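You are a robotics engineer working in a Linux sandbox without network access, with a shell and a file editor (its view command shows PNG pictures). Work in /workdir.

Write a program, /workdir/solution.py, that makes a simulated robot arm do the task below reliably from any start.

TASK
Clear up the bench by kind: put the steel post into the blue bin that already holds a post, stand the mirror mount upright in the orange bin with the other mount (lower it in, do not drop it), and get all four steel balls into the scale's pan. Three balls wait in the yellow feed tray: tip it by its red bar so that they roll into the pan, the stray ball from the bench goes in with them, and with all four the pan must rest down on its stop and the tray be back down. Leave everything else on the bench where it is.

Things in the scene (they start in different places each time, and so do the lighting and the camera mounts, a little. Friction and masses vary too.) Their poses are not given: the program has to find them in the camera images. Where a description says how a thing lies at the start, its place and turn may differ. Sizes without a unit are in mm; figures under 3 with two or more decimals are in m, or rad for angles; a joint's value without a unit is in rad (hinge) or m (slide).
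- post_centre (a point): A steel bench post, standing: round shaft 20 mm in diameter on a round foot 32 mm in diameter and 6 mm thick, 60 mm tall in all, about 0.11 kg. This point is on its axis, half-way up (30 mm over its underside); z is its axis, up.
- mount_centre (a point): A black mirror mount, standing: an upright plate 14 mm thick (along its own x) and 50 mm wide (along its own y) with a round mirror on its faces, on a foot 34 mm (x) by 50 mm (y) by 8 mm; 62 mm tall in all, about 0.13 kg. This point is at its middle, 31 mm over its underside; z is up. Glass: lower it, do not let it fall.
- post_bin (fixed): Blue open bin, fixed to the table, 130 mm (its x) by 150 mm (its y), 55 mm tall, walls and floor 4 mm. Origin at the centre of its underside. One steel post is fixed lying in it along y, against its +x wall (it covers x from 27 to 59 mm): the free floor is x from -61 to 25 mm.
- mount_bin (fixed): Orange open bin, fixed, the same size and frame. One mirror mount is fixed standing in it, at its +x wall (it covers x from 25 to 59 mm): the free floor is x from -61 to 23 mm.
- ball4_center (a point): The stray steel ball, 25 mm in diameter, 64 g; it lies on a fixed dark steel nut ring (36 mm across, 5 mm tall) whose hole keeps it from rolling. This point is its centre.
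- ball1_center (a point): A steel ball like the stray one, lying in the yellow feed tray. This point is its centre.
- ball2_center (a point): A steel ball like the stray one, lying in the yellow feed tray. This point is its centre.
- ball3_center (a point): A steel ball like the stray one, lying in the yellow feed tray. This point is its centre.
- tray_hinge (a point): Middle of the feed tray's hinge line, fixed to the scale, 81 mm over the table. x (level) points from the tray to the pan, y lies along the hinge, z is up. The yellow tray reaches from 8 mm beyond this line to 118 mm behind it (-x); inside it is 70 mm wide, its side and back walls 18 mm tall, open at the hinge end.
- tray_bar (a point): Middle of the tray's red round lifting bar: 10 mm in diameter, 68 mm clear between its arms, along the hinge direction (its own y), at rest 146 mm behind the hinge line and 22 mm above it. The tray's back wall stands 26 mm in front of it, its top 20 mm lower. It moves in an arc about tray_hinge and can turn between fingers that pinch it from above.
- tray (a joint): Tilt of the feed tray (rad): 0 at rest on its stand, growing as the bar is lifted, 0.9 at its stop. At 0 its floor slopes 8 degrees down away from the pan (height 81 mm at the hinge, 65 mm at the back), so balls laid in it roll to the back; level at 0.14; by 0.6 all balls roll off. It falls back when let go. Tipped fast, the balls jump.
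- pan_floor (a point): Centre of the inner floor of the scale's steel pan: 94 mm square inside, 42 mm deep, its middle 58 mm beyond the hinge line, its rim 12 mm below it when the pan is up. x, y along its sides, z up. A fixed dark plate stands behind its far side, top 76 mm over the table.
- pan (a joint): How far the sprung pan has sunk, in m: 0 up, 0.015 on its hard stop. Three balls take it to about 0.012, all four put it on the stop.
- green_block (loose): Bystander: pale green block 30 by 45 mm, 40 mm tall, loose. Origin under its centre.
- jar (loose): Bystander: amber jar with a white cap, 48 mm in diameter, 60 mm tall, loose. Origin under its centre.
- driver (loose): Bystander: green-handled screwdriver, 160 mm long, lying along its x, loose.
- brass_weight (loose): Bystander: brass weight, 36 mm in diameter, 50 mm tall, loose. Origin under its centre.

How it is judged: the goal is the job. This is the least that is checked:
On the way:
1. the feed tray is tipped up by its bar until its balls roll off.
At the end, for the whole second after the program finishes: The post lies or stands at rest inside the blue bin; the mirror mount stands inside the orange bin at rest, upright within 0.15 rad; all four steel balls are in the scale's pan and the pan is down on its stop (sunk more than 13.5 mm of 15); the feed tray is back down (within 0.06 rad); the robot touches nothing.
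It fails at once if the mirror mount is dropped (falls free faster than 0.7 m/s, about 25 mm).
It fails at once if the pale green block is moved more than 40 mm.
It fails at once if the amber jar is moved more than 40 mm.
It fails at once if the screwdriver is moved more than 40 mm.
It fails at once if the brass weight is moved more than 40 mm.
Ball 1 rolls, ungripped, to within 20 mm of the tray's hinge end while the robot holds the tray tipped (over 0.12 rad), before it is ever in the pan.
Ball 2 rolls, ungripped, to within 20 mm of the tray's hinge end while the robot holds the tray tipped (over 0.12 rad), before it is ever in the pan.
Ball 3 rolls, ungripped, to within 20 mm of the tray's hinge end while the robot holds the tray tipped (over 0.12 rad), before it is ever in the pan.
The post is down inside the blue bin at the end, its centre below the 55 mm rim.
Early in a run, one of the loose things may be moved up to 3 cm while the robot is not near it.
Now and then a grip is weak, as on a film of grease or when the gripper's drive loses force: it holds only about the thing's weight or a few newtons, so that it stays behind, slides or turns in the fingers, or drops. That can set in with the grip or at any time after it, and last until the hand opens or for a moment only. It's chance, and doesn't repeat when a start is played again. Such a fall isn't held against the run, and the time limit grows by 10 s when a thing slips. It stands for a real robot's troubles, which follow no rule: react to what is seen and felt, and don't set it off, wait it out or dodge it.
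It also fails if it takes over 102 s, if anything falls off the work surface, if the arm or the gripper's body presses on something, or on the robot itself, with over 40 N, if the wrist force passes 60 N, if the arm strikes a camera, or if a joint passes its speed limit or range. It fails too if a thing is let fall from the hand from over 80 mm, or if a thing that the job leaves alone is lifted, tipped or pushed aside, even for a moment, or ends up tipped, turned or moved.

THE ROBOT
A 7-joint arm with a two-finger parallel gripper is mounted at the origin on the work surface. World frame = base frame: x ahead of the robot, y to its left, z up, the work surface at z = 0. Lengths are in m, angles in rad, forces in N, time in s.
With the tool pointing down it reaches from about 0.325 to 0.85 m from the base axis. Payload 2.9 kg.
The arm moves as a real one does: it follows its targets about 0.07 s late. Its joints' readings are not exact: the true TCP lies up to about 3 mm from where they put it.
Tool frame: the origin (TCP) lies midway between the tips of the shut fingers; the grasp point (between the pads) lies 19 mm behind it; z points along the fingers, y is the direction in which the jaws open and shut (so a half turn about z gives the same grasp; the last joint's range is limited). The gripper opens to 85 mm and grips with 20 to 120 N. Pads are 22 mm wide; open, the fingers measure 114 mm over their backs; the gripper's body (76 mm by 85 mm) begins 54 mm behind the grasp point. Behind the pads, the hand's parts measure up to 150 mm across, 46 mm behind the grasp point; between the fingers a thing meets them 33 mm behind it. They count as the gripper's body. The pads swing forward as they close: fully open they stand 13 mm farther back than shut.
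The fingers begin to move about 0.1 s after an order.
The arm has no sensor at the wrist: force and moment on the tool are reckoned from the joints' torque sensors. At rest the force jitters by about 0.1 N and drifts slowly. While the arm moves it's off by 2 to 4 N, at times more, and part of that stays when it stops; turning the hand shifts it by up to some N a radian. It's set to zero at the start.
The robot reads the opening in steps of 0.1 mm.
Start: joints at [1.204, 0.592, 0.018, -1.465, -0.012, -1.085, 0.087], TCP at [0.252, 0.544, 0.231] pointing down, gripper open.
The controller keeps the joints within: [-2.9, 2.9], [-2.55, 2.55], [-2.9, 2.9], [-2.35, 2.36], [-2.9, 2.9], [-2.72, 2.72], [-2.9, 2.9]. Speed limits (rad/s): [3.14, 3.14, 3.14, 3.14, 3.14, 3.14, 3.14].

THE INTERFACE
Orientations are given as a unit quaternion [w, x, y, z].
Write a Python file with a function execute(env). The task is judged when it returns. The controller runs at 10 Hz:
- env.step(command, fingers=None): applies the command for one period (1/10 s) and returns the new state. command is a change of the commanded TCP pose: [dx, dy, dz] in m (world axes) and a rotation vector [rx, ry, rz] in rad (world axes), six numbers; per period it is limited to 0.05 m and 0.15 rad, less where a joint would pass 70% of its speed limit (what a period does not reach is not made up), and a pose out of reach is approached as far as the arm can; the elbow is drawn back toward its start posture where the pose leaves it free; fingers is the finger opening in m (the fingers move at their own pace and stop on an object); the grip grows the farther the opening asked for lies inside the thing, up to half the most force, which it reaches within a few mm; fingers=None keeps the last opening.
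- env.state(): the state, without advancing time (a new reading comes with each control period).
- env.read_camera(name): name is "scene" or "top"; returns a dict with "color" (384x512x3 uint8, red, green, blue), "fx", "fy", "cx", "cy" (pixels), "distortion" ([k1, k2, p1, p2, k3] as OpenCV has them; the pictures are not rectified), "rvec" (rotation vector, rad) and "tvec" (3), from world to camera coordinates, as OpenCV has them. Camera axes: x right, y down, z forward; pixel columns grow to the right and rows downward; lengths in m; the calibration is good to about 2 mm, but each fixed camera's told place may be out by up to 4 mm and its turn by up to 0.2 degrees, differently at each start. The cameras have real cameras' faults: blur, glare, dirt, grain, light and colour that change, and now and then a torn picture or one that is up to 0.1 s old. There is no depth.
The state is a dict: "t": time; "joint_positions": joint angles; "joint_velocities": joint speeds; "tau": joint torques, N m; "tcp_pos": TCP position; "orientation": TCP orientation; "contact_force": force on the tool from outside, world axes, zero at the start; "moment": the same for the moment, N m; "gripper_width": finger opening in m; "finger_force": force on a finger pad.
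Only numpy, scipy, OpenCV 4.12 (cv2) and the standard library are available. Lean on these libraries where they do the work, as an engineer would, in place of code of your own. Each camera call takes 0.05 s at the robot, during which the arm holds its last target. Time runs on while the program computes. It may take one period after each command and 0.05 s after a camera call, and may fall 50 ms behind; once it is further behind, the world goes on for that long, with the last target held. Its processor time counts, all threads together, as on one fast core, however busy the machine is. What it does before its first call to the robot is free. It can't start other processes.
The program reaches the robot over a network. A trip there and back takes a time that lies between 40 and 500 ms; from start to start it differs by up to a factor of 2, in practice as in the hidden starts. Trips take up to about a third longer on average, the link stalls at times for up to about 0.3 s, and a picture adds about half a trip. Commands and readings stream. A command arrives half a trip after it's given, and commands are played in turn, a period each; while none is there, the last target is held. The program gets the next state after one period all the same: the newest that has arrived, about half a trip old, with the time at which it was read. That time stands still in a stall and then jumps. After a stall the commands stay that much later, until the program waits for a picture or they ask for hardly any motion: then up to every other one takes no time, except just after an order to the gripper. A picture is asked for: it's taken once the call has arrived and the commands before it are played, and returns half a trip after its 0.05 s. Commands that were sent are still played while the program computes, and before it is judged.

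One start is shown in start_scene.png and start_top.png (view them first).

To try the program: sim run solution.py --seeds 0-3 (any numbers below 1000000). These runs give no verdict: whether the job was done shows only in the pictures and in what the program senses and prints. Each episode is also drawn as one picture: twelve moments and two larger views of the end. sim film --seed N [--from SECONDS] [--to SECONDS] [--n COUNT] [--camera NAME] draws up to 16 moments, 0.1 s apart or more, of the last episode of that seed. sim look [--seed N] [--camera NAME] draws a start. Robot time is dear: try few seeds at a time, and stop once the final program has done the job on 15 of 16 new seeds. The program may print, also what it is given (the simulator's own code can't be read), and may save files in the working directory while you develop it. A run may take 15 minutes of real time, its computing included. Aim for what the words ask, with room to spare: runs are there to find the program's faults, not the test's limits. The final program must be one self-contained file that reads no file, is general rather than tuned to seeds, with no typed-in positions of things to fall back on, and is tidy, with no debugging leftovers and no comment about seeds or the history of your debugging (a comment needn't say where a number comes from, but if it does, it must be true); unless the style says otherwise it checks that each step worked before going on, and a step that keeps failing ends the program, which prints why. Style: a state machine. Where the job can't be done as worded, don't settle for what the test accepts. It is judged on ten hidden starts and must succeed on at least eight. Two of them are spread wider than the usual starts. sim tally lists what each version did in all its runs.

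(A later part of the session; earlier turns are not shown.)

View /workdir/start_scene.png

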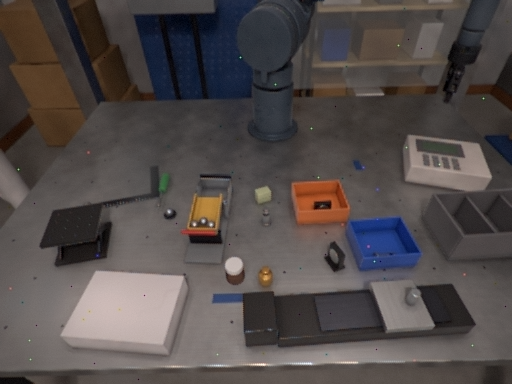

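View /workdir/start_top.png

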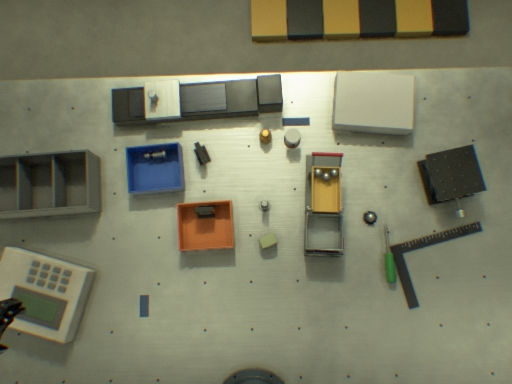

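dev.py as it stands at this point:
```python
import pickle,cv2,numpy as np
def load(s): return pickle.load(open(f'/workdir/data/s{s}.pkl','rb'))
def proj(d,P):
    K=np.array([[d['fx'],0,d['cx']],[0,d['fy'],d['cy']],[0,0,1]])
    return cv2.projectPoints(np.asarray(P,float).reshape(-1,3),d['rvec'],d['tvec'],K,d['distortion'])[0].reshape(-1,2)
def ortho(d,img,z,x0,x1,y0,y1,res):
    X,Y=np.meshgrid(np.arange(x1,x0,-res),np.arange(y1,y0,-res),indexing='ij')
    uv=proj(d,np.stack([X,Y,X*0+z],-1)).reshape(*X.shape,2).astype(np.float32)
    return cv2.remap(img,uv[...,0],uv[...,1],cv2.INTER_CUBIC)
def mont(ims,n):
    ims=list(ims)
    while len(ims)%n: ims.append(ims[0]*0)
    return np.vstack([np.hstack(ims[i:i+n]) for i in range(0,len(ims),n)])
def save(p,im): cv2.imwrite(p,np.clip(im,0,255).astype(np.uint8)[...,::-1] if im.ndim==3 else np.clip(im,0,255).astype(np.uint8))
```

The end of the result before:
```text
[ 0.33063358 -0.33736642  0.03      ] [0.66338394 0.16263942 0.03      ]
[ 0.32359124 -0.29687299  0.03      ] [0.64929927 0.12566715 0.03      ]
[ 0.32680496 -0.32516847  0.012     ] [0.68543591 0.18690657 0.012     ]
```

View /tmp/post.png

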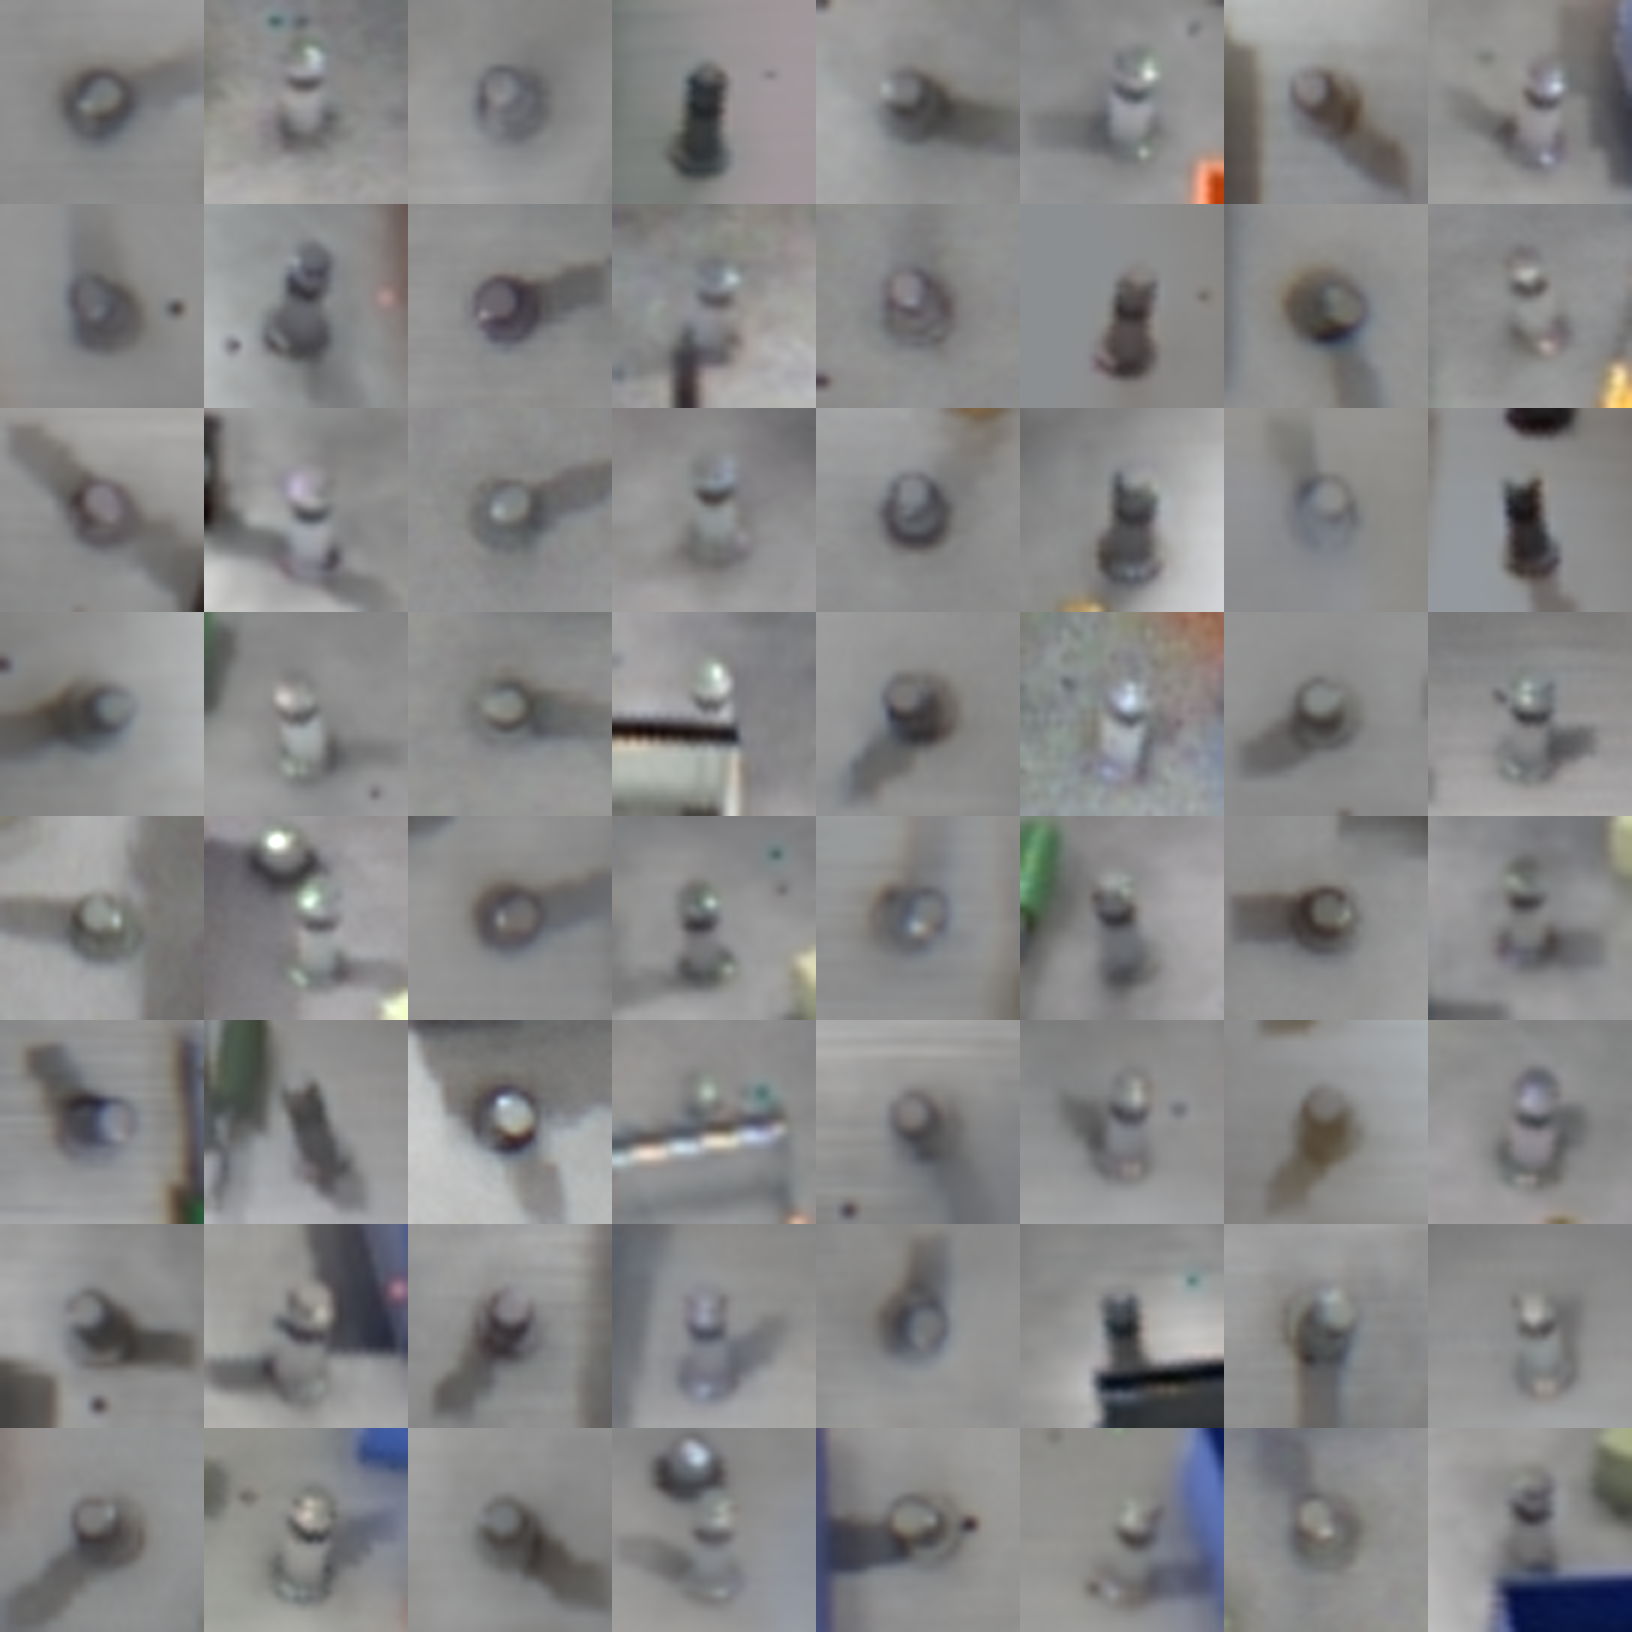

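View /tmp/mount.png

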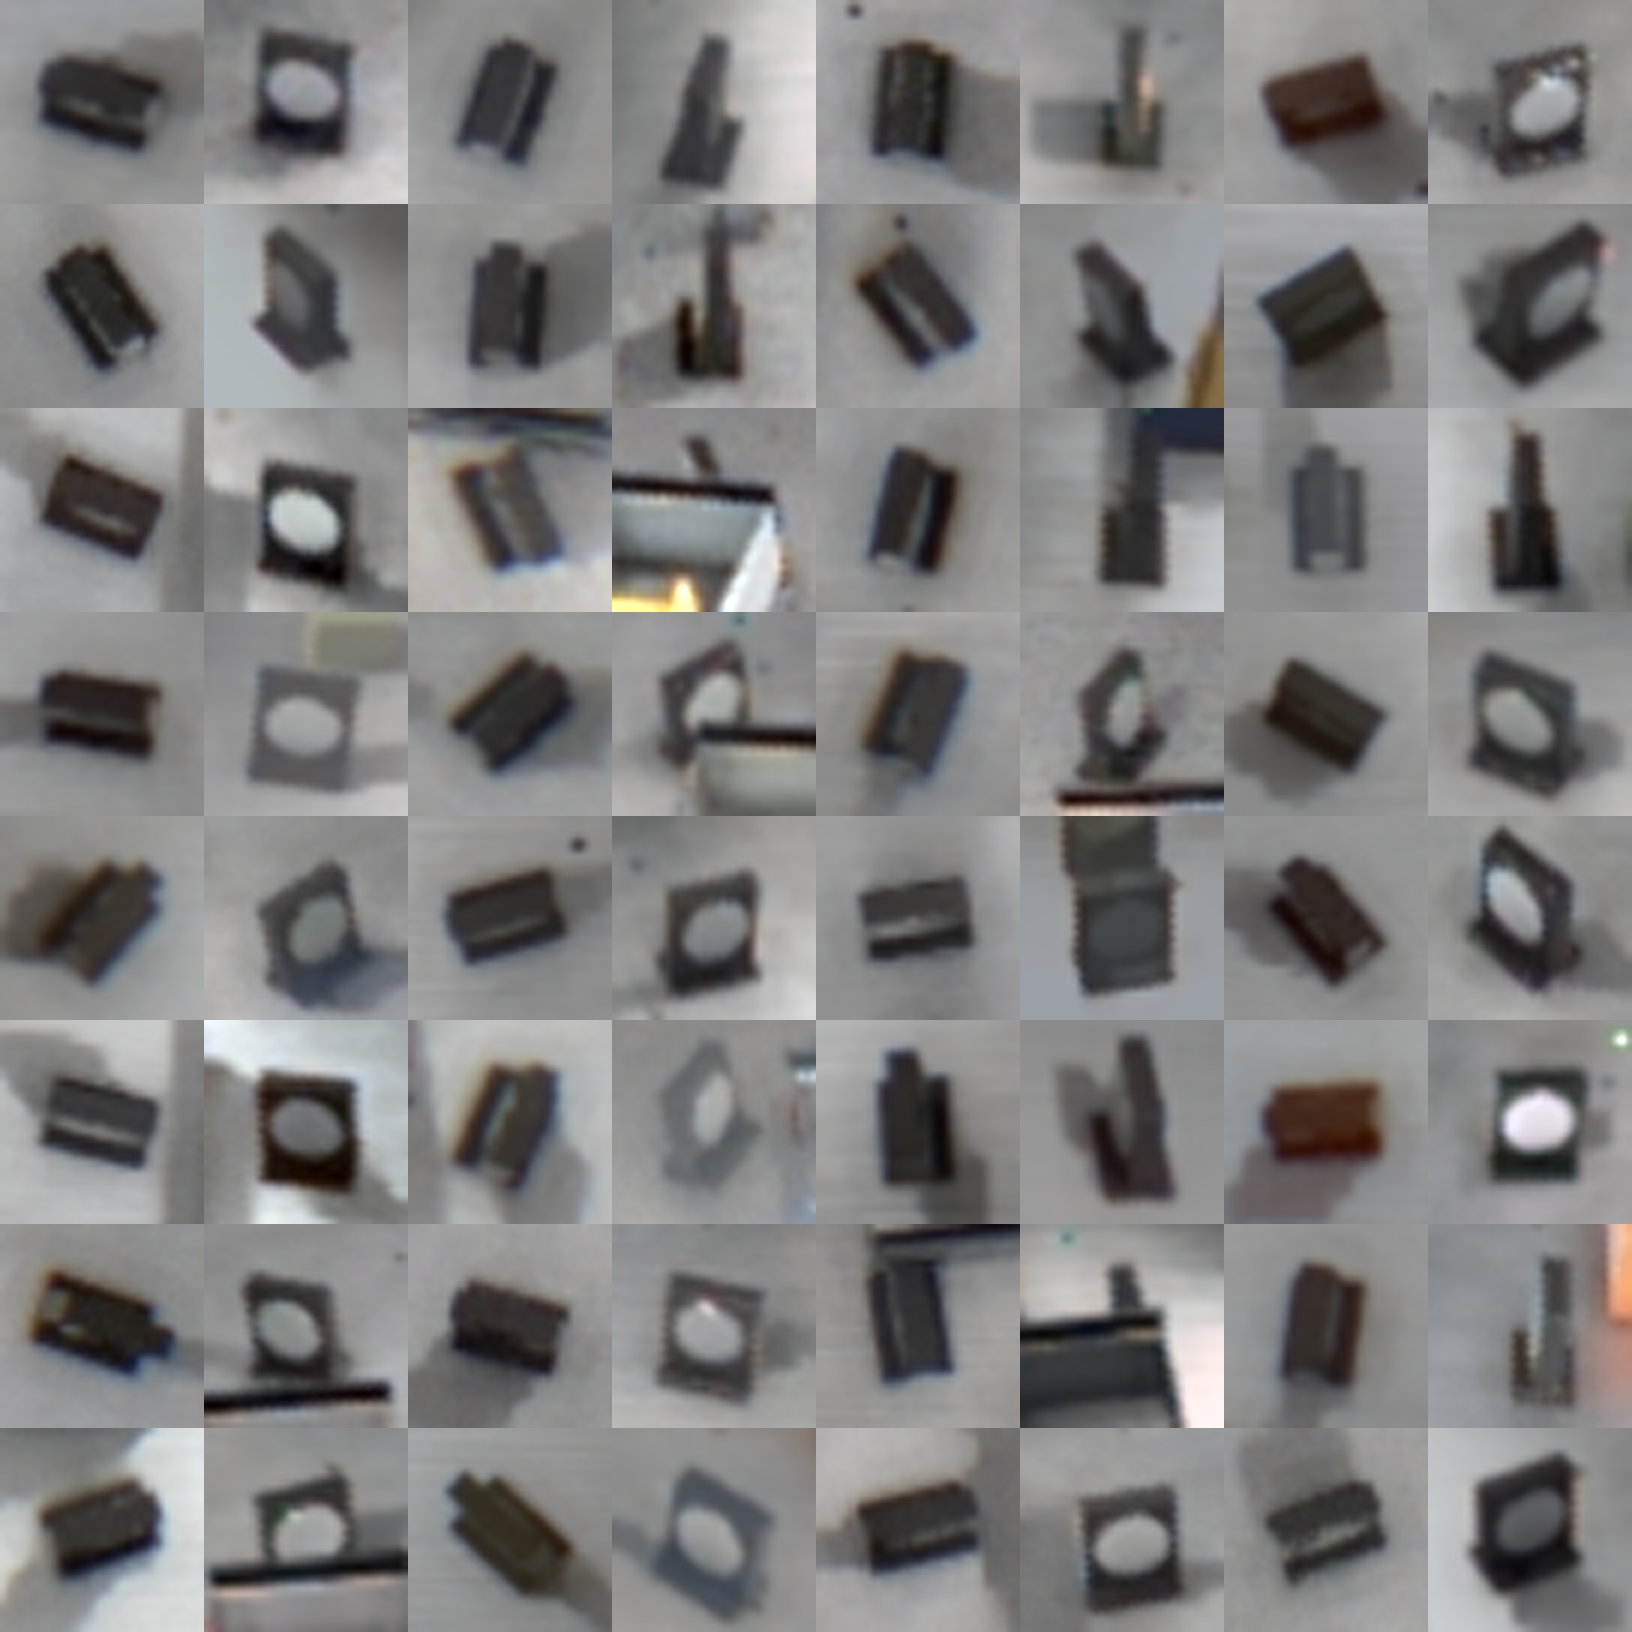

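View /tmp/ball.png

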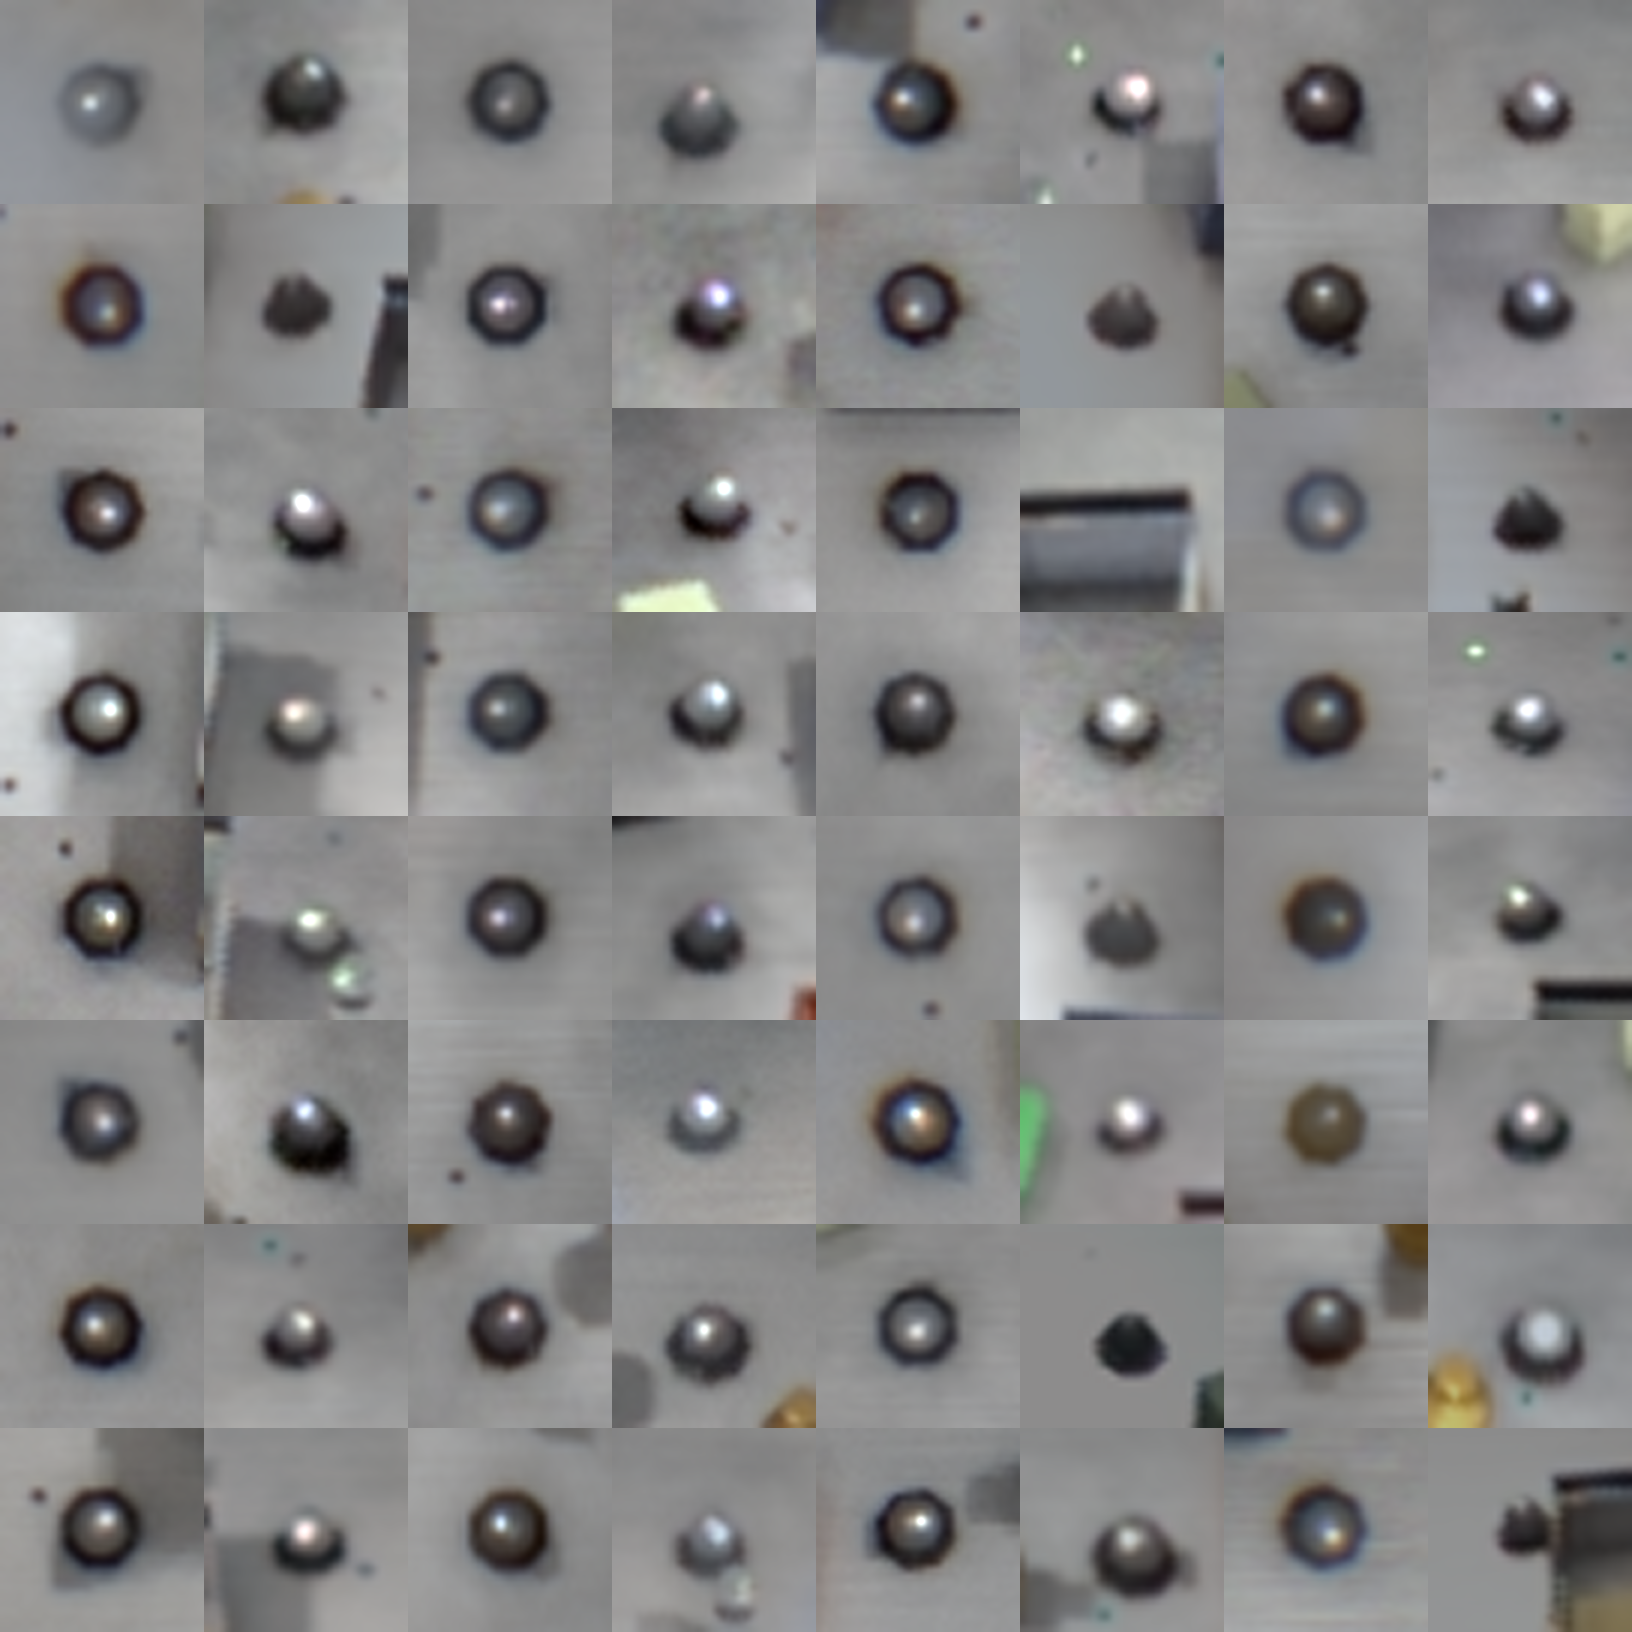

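```bash
cd /workdir; cat > vis.py <<'E'
import math
from dataclasses import dataclass

import cv2
import numpy as np
from scipy import ndimage
from scipy.spatial.transform import Rotation

cv2.setNumThreads(1)
MM = 0.001


# ---------------------------------------------------------------- geometry

def rot_z(angle):
    c, s = math.cos(angle), math.sin(angle)
    return np.array([[c, -s, 0.0], [s, c, 0.0], [0.0, 0.0, 1.0]])


def rot_y(angle):
    return Rotation.from_rotvec([0.0, angle, 0.0]).as_matrix()


def rot_x(angle):
    return Rotation.from_rotvec([angle, 0.0, 0.0]).as_matrix()


def wrap(angle, period=2 * math.pi):
    return (angle + period / 2) % period - period / 2


def box(x0, x1, half_y, z0, z1):
    """Corners of a box given in mm, in m."""
    return MM * np.array([(x, y, z) for x in (x0, x1) for y in (-half_y, half_y) for z in (z0, z1)], float)


def cylinder(radius, z0, z1):
    """Rim points of an upright cylinder given in mm, in m."""
    turn = np.linspace(0, 2 * math.pi, 16, endpoint=False)
    return MM * np.array([(radius * math.cos(a), radius * math.sin(a), z) for a in turn for z in (z0, z1)])


def sphere(radius, z):
    return np.vstack([cylinder(radius * math.cos(a), z - radius * math.sin(a), z + radius * math.sin(a))
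                      for a in (0.0, 0.45, 0.9, 1.35)])


class Shape:
    """Convex parts, painted in order, each with its shade against a background of 0."""

    def __init__(self, parts, period=0.0, name=""):
        self.parts, self.period, self.name = parts, period, name
        self.points = np.vstack([points for points, _ in parts])
        self.top = self.points[:, 2].max()
        self.middle = np.array([0.0, 0.0, (self.top + self.points[:, 2].min()) / 2])

    def tumbled(self, turn, period, name):
        """The same solid, turned by a rotation matrix and laid on the table about its middle."""
        points = self.points @ turn.T
        shift = (points.min(0) + points.max(0)) / 2
        shift[2] = points[:, 2].min()
        return Shape([(p @ turn.T - shift, shade) for p, shade in self.parts], period, name)


@dataclass
class Found:
    """A shape at a pose: pos is the point under it, on whatever it rests on."""
    shape: Shape
    pos: np.ndarray
    yaw: float = 0.0
    score: float = 0.0

    def world(self, points):
        return np.asarray(points) @ rot_z(self.yaw).T + self.pos

    def local(self, points):
        return (np.asarray(points) - self.pos) @ rot_z(self.yaw)


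HINGE = np.array([0.0, 0.0, 81 * MM])
TRAY_SLOPE = math.radians(8)
BAR = np.array([-146 * MM, 0.0, 22 * MM])
BIN = Shape([(box(-65, 65, 75, 0, 55), 1.0)], math.pi)
TRAY = Shape([(box(-121, 8, 38, -3, 18) @ rot_y(-TRAY_SLOPE).T + HINGE, 1.0)], 2 * math.pi)
RED_BAR = Shape([(cylinder(5, -42, 42) @ rot_x(math.pi / 2).T + HINGE + BAR, 1.0)])


# ---------------------------------------------------------------- pictures

def edge_field(channel, floor):
    """Gradient of a picture with its strength compressed, as (gx, gy, cos 2a, sin 2a) planes."""
    gx = cv2.Sobel(channel, cv2.CV_32F, 1, 0, scale=1 / 8)
    gy = cv2.Sobel(channel, cv2.CV_32F, 0, 1, scale=1 / 8)
    size = cv2.magnitude(gx, gy) + 1e-9
    gain = 1 / np.sqrt(size + floor)
    return (cv2.merge([gx * gain, gy * gain]),
            cv2.merge([(gx * gx - gy * gy) * gain / size, 2 * gx * gy * gain / size]))


class View:
    """Several frames of one camera merged into one picture, with the camera's geometry."""

    def __init__(self, frames, offset):
        told = frames[0]
        self.rotation = cv2.Rodrigues(np.asarray(told["rvec"], float))[0]
        self.eye = -self.rotation.T @ np.asarray(told["tvec"], float) + offset
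        self.matrix = np.array([[told["fx"], 0, told["cx"]], [0, told["fy"], told["cy"]], [0, 0, 1.0]])
        picture = np.mean([frame["color"] for frame in frames], axis=0, dtype=np.float32)
        picture = cv2.undistort(picture, self.matrix, np.asarray(told["distortion"], float))
        median = cv2.medianBlur(picture, 3)
        spike = np.abs(picture - median)
        hot = spike.max(2) - spike.min(2) > 25
        picture[hot] = median[hot]
        self.picture = picture
        small = cv2.resize(picture, None, fx=0.25, fy=0.25, interpolation=cv2.INTER_AREA)
        grey = small.mean(2, keepdims=True) + 5
        cast = np.median((small / grey)[len(small) // 3:].reshape(-1, 3), axis=0)
        tint = small / cast - grey
        neutral = (np.abs(tint).max(2, keepdims=True) < 0.12 * grey) * grey
        weight = cv2.GaussianBlur(neutral, (0, 0), 6)[..., None] + 1e-3
        local = (cv2.GaussianBlur(neutral * (small + 5) / grey, (0, 0), 6) + 1e-3 * cast) / weight
        balanced = (cv2.GaussianBlur(picture, (0, 0), 0.7) + 5) / cv2.resize(local, picture.shape[1::-1])
        self.balanced = balanced
        red, green, blue = cv2.split(balanced)
        total = (red + green + blue) / 3 + 15
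        self.maps = {
            "light": np.log(0.25 * red + 0.6 * green + 0.15 * blue + 20),
            "orange": np.maximum(red - np.maximum(green, blue), 0) / total,
            "blue": np.maximum(blue - np.maximum(red, green), 0) / total,
            "yellow": np.maximum(np.minimum(red, green) - blue, 0) / total,
            "red": np.maximum(red - green - np.abs(green - blue), 0) / total,
            "green": np.maximum(green - (red + blue) / 2 - np.maximum(red - green, 0) * 1.5, 0) / total,
        }
        self.fields = {}

    def field(self, name):
        if name not in self.fields:
            self.fields[name] = edge_field(self.maps[name], 0.02)
        return self.fields[name]

    def project(self, points):
        seen = (np.asarray(points) - self.eye) @ (self.matrix @ self.rotation).T
        return seen[..., :2] / seen[..., 2:]

    def ground(self, pixels, z):
        """Where the rays through pixels meet the level z."""
        pixels = np.asarray(pixels, float)
        rays = np.concatenate([pixels, np.ones_like(pixels[..., :1])], -1) @ np.linalg.inv(self.matrix @ self.rotation).T
        return self.eye + rays * (z - self.eye[2]) / rays[..., 2:]

    def paint(self, thing, margin=3, fine=4):
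        """How a thing should look, as a small patch and the pixel of the patch's corner."""
        parts = [(self.project(thing.world(points)), shade) for points, shade in thing.shape.parts]
        pixels = np.vstack([p for p, _ in parts])
        corner = np.floor(pixels.min(0)).astype(int) - margin
        width, height = np.ceil(pixels.max(0)).astype(int) + margin + 1 - corner
        patch = np.zeros((height * fine, width * fine), np.float32)
        for points, shade in parts:
            outline = np.round(((points - corner + 0.5) * fine - 0.5) * 16).astype(np.int32)
            cv2.fillConvexPoly(patch, cv2.convexHull(outline), shade, shift=4)
        patch = cv2.resize(patch, (width, height), interpolation=cv2.INTER_AREA)
        return cv2.GaussianBlur(patch, (0, 0), 0.9), corner

    def match(self, thing, name, signed, shifts):
        """Correlation of the picture's edges with the thing's, for a grid of shifts along the table."""
        patch, corner = self.paint(thing)
        kind = 0 if signed else 1
        wanted = edge_field(patch, 0.05)[kind]
        middle = thing.world(thing.shape.middle)
        moves = self.project(middle + shifts) - self.project(middle)
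        reach = int(np.abs(moves).max()) + 3
        field = self.field(name)[kind]
        x0, y0 = corner - reach
        x1, y1 = corner + patch.shape[::-1] + reach
        if x0 < 0 or y0 < 0 or x1 > field.shape[1] or y1 > field.shape[0]:
            return np.zeros(shifts.shape[:2], np.float32)
        window = field[y0:y1, x0:x1]
        product = cv2.matchTemplate(window, wanted, cv2.TM_CCORR)
        energy = cv2.boxFilter((window * window).sum(2) + 0.002, -1, patch.shape[::-1], anchor=(0, 0), normalize=False)
        score = product / np.sqrt(energy[:product.shape[0], :product.shape[1]] * (wanted * wanted).sum())
        return cv2.remap(score, (moves + reach).astype(np.float32), None, cv2.INTER_CUBIC)


def shift_grid(reach, step):
    ticks = np.arange(-round(reach / step), round(reach / step) + 1) * step
    x, y = np.meshgrid(ticks, ticks)
    return np.dstack([x, y, np.zeros_like(x)])


def search(cues, guess, yaws, reach, step):
    """Best pose near a guess. A cue is (view, map name, signed, weight, shape or None for the guess's own)."""
    shifts = shift_grid(reach, step)
    best = None
    for yaw in yaws:
        score = sum(weight * view.match(Found(shape or guess.shape, guess.pos, yaw), name, signed, shifts)
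                    for view, name, signed, weight, shape in cues) / sum(cue[3] for cue in cues)
        peak = np.unravel_index(score.argmax(), score.shape)
        if best is None or score[peak] > best.score:
            best = Found(guess.shape, guess.pos + shifts[peak], yaw, float(score[peak]))
    return best


def refine(cues, thing, turn):
    for span, reach, step in ((turn, 6 * MM, MM), (turn / 3, 3 * MM, 0.4 * MM)):
        yaws = thing.yaw + span * np.linspace(-1, 1, 7) if turn else [thing.yaw]
        thing = search(cues, thing, yaws, reach, step)
    return thing
E
cat > t1.py <<'E'
from dev import *; from vis import *
import time
ims=[]
for s in (0,3,11,23,16,9,14,21):
    o=load(s); t=time.time(); v=View(o[0::2],np.zeros(3)); w=View(o[1::2],np.zeros(3)); print(time.time()-t)
    for x in (v,w):
        m=x.maps
        ims.append(np.dstack([m['red']*400,m['green']*1200,m['blue']*400])[100:330,60:450])
        ims.append(np.dstack([m['orange']*400,m['yellow']*400,m['blue']*0])[100:330,60:450])
save('/tmp/a.png',mont(ims,4))
E
python3 t1.py
```

View /tmp/a.png

```text
0.05624532699584961
0.04987311363220215
0.04540872573852539
0.04540872573852539
0.0459904670715332
0.04782700538635254
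0.047327518463134766
0.044496774673461914
```

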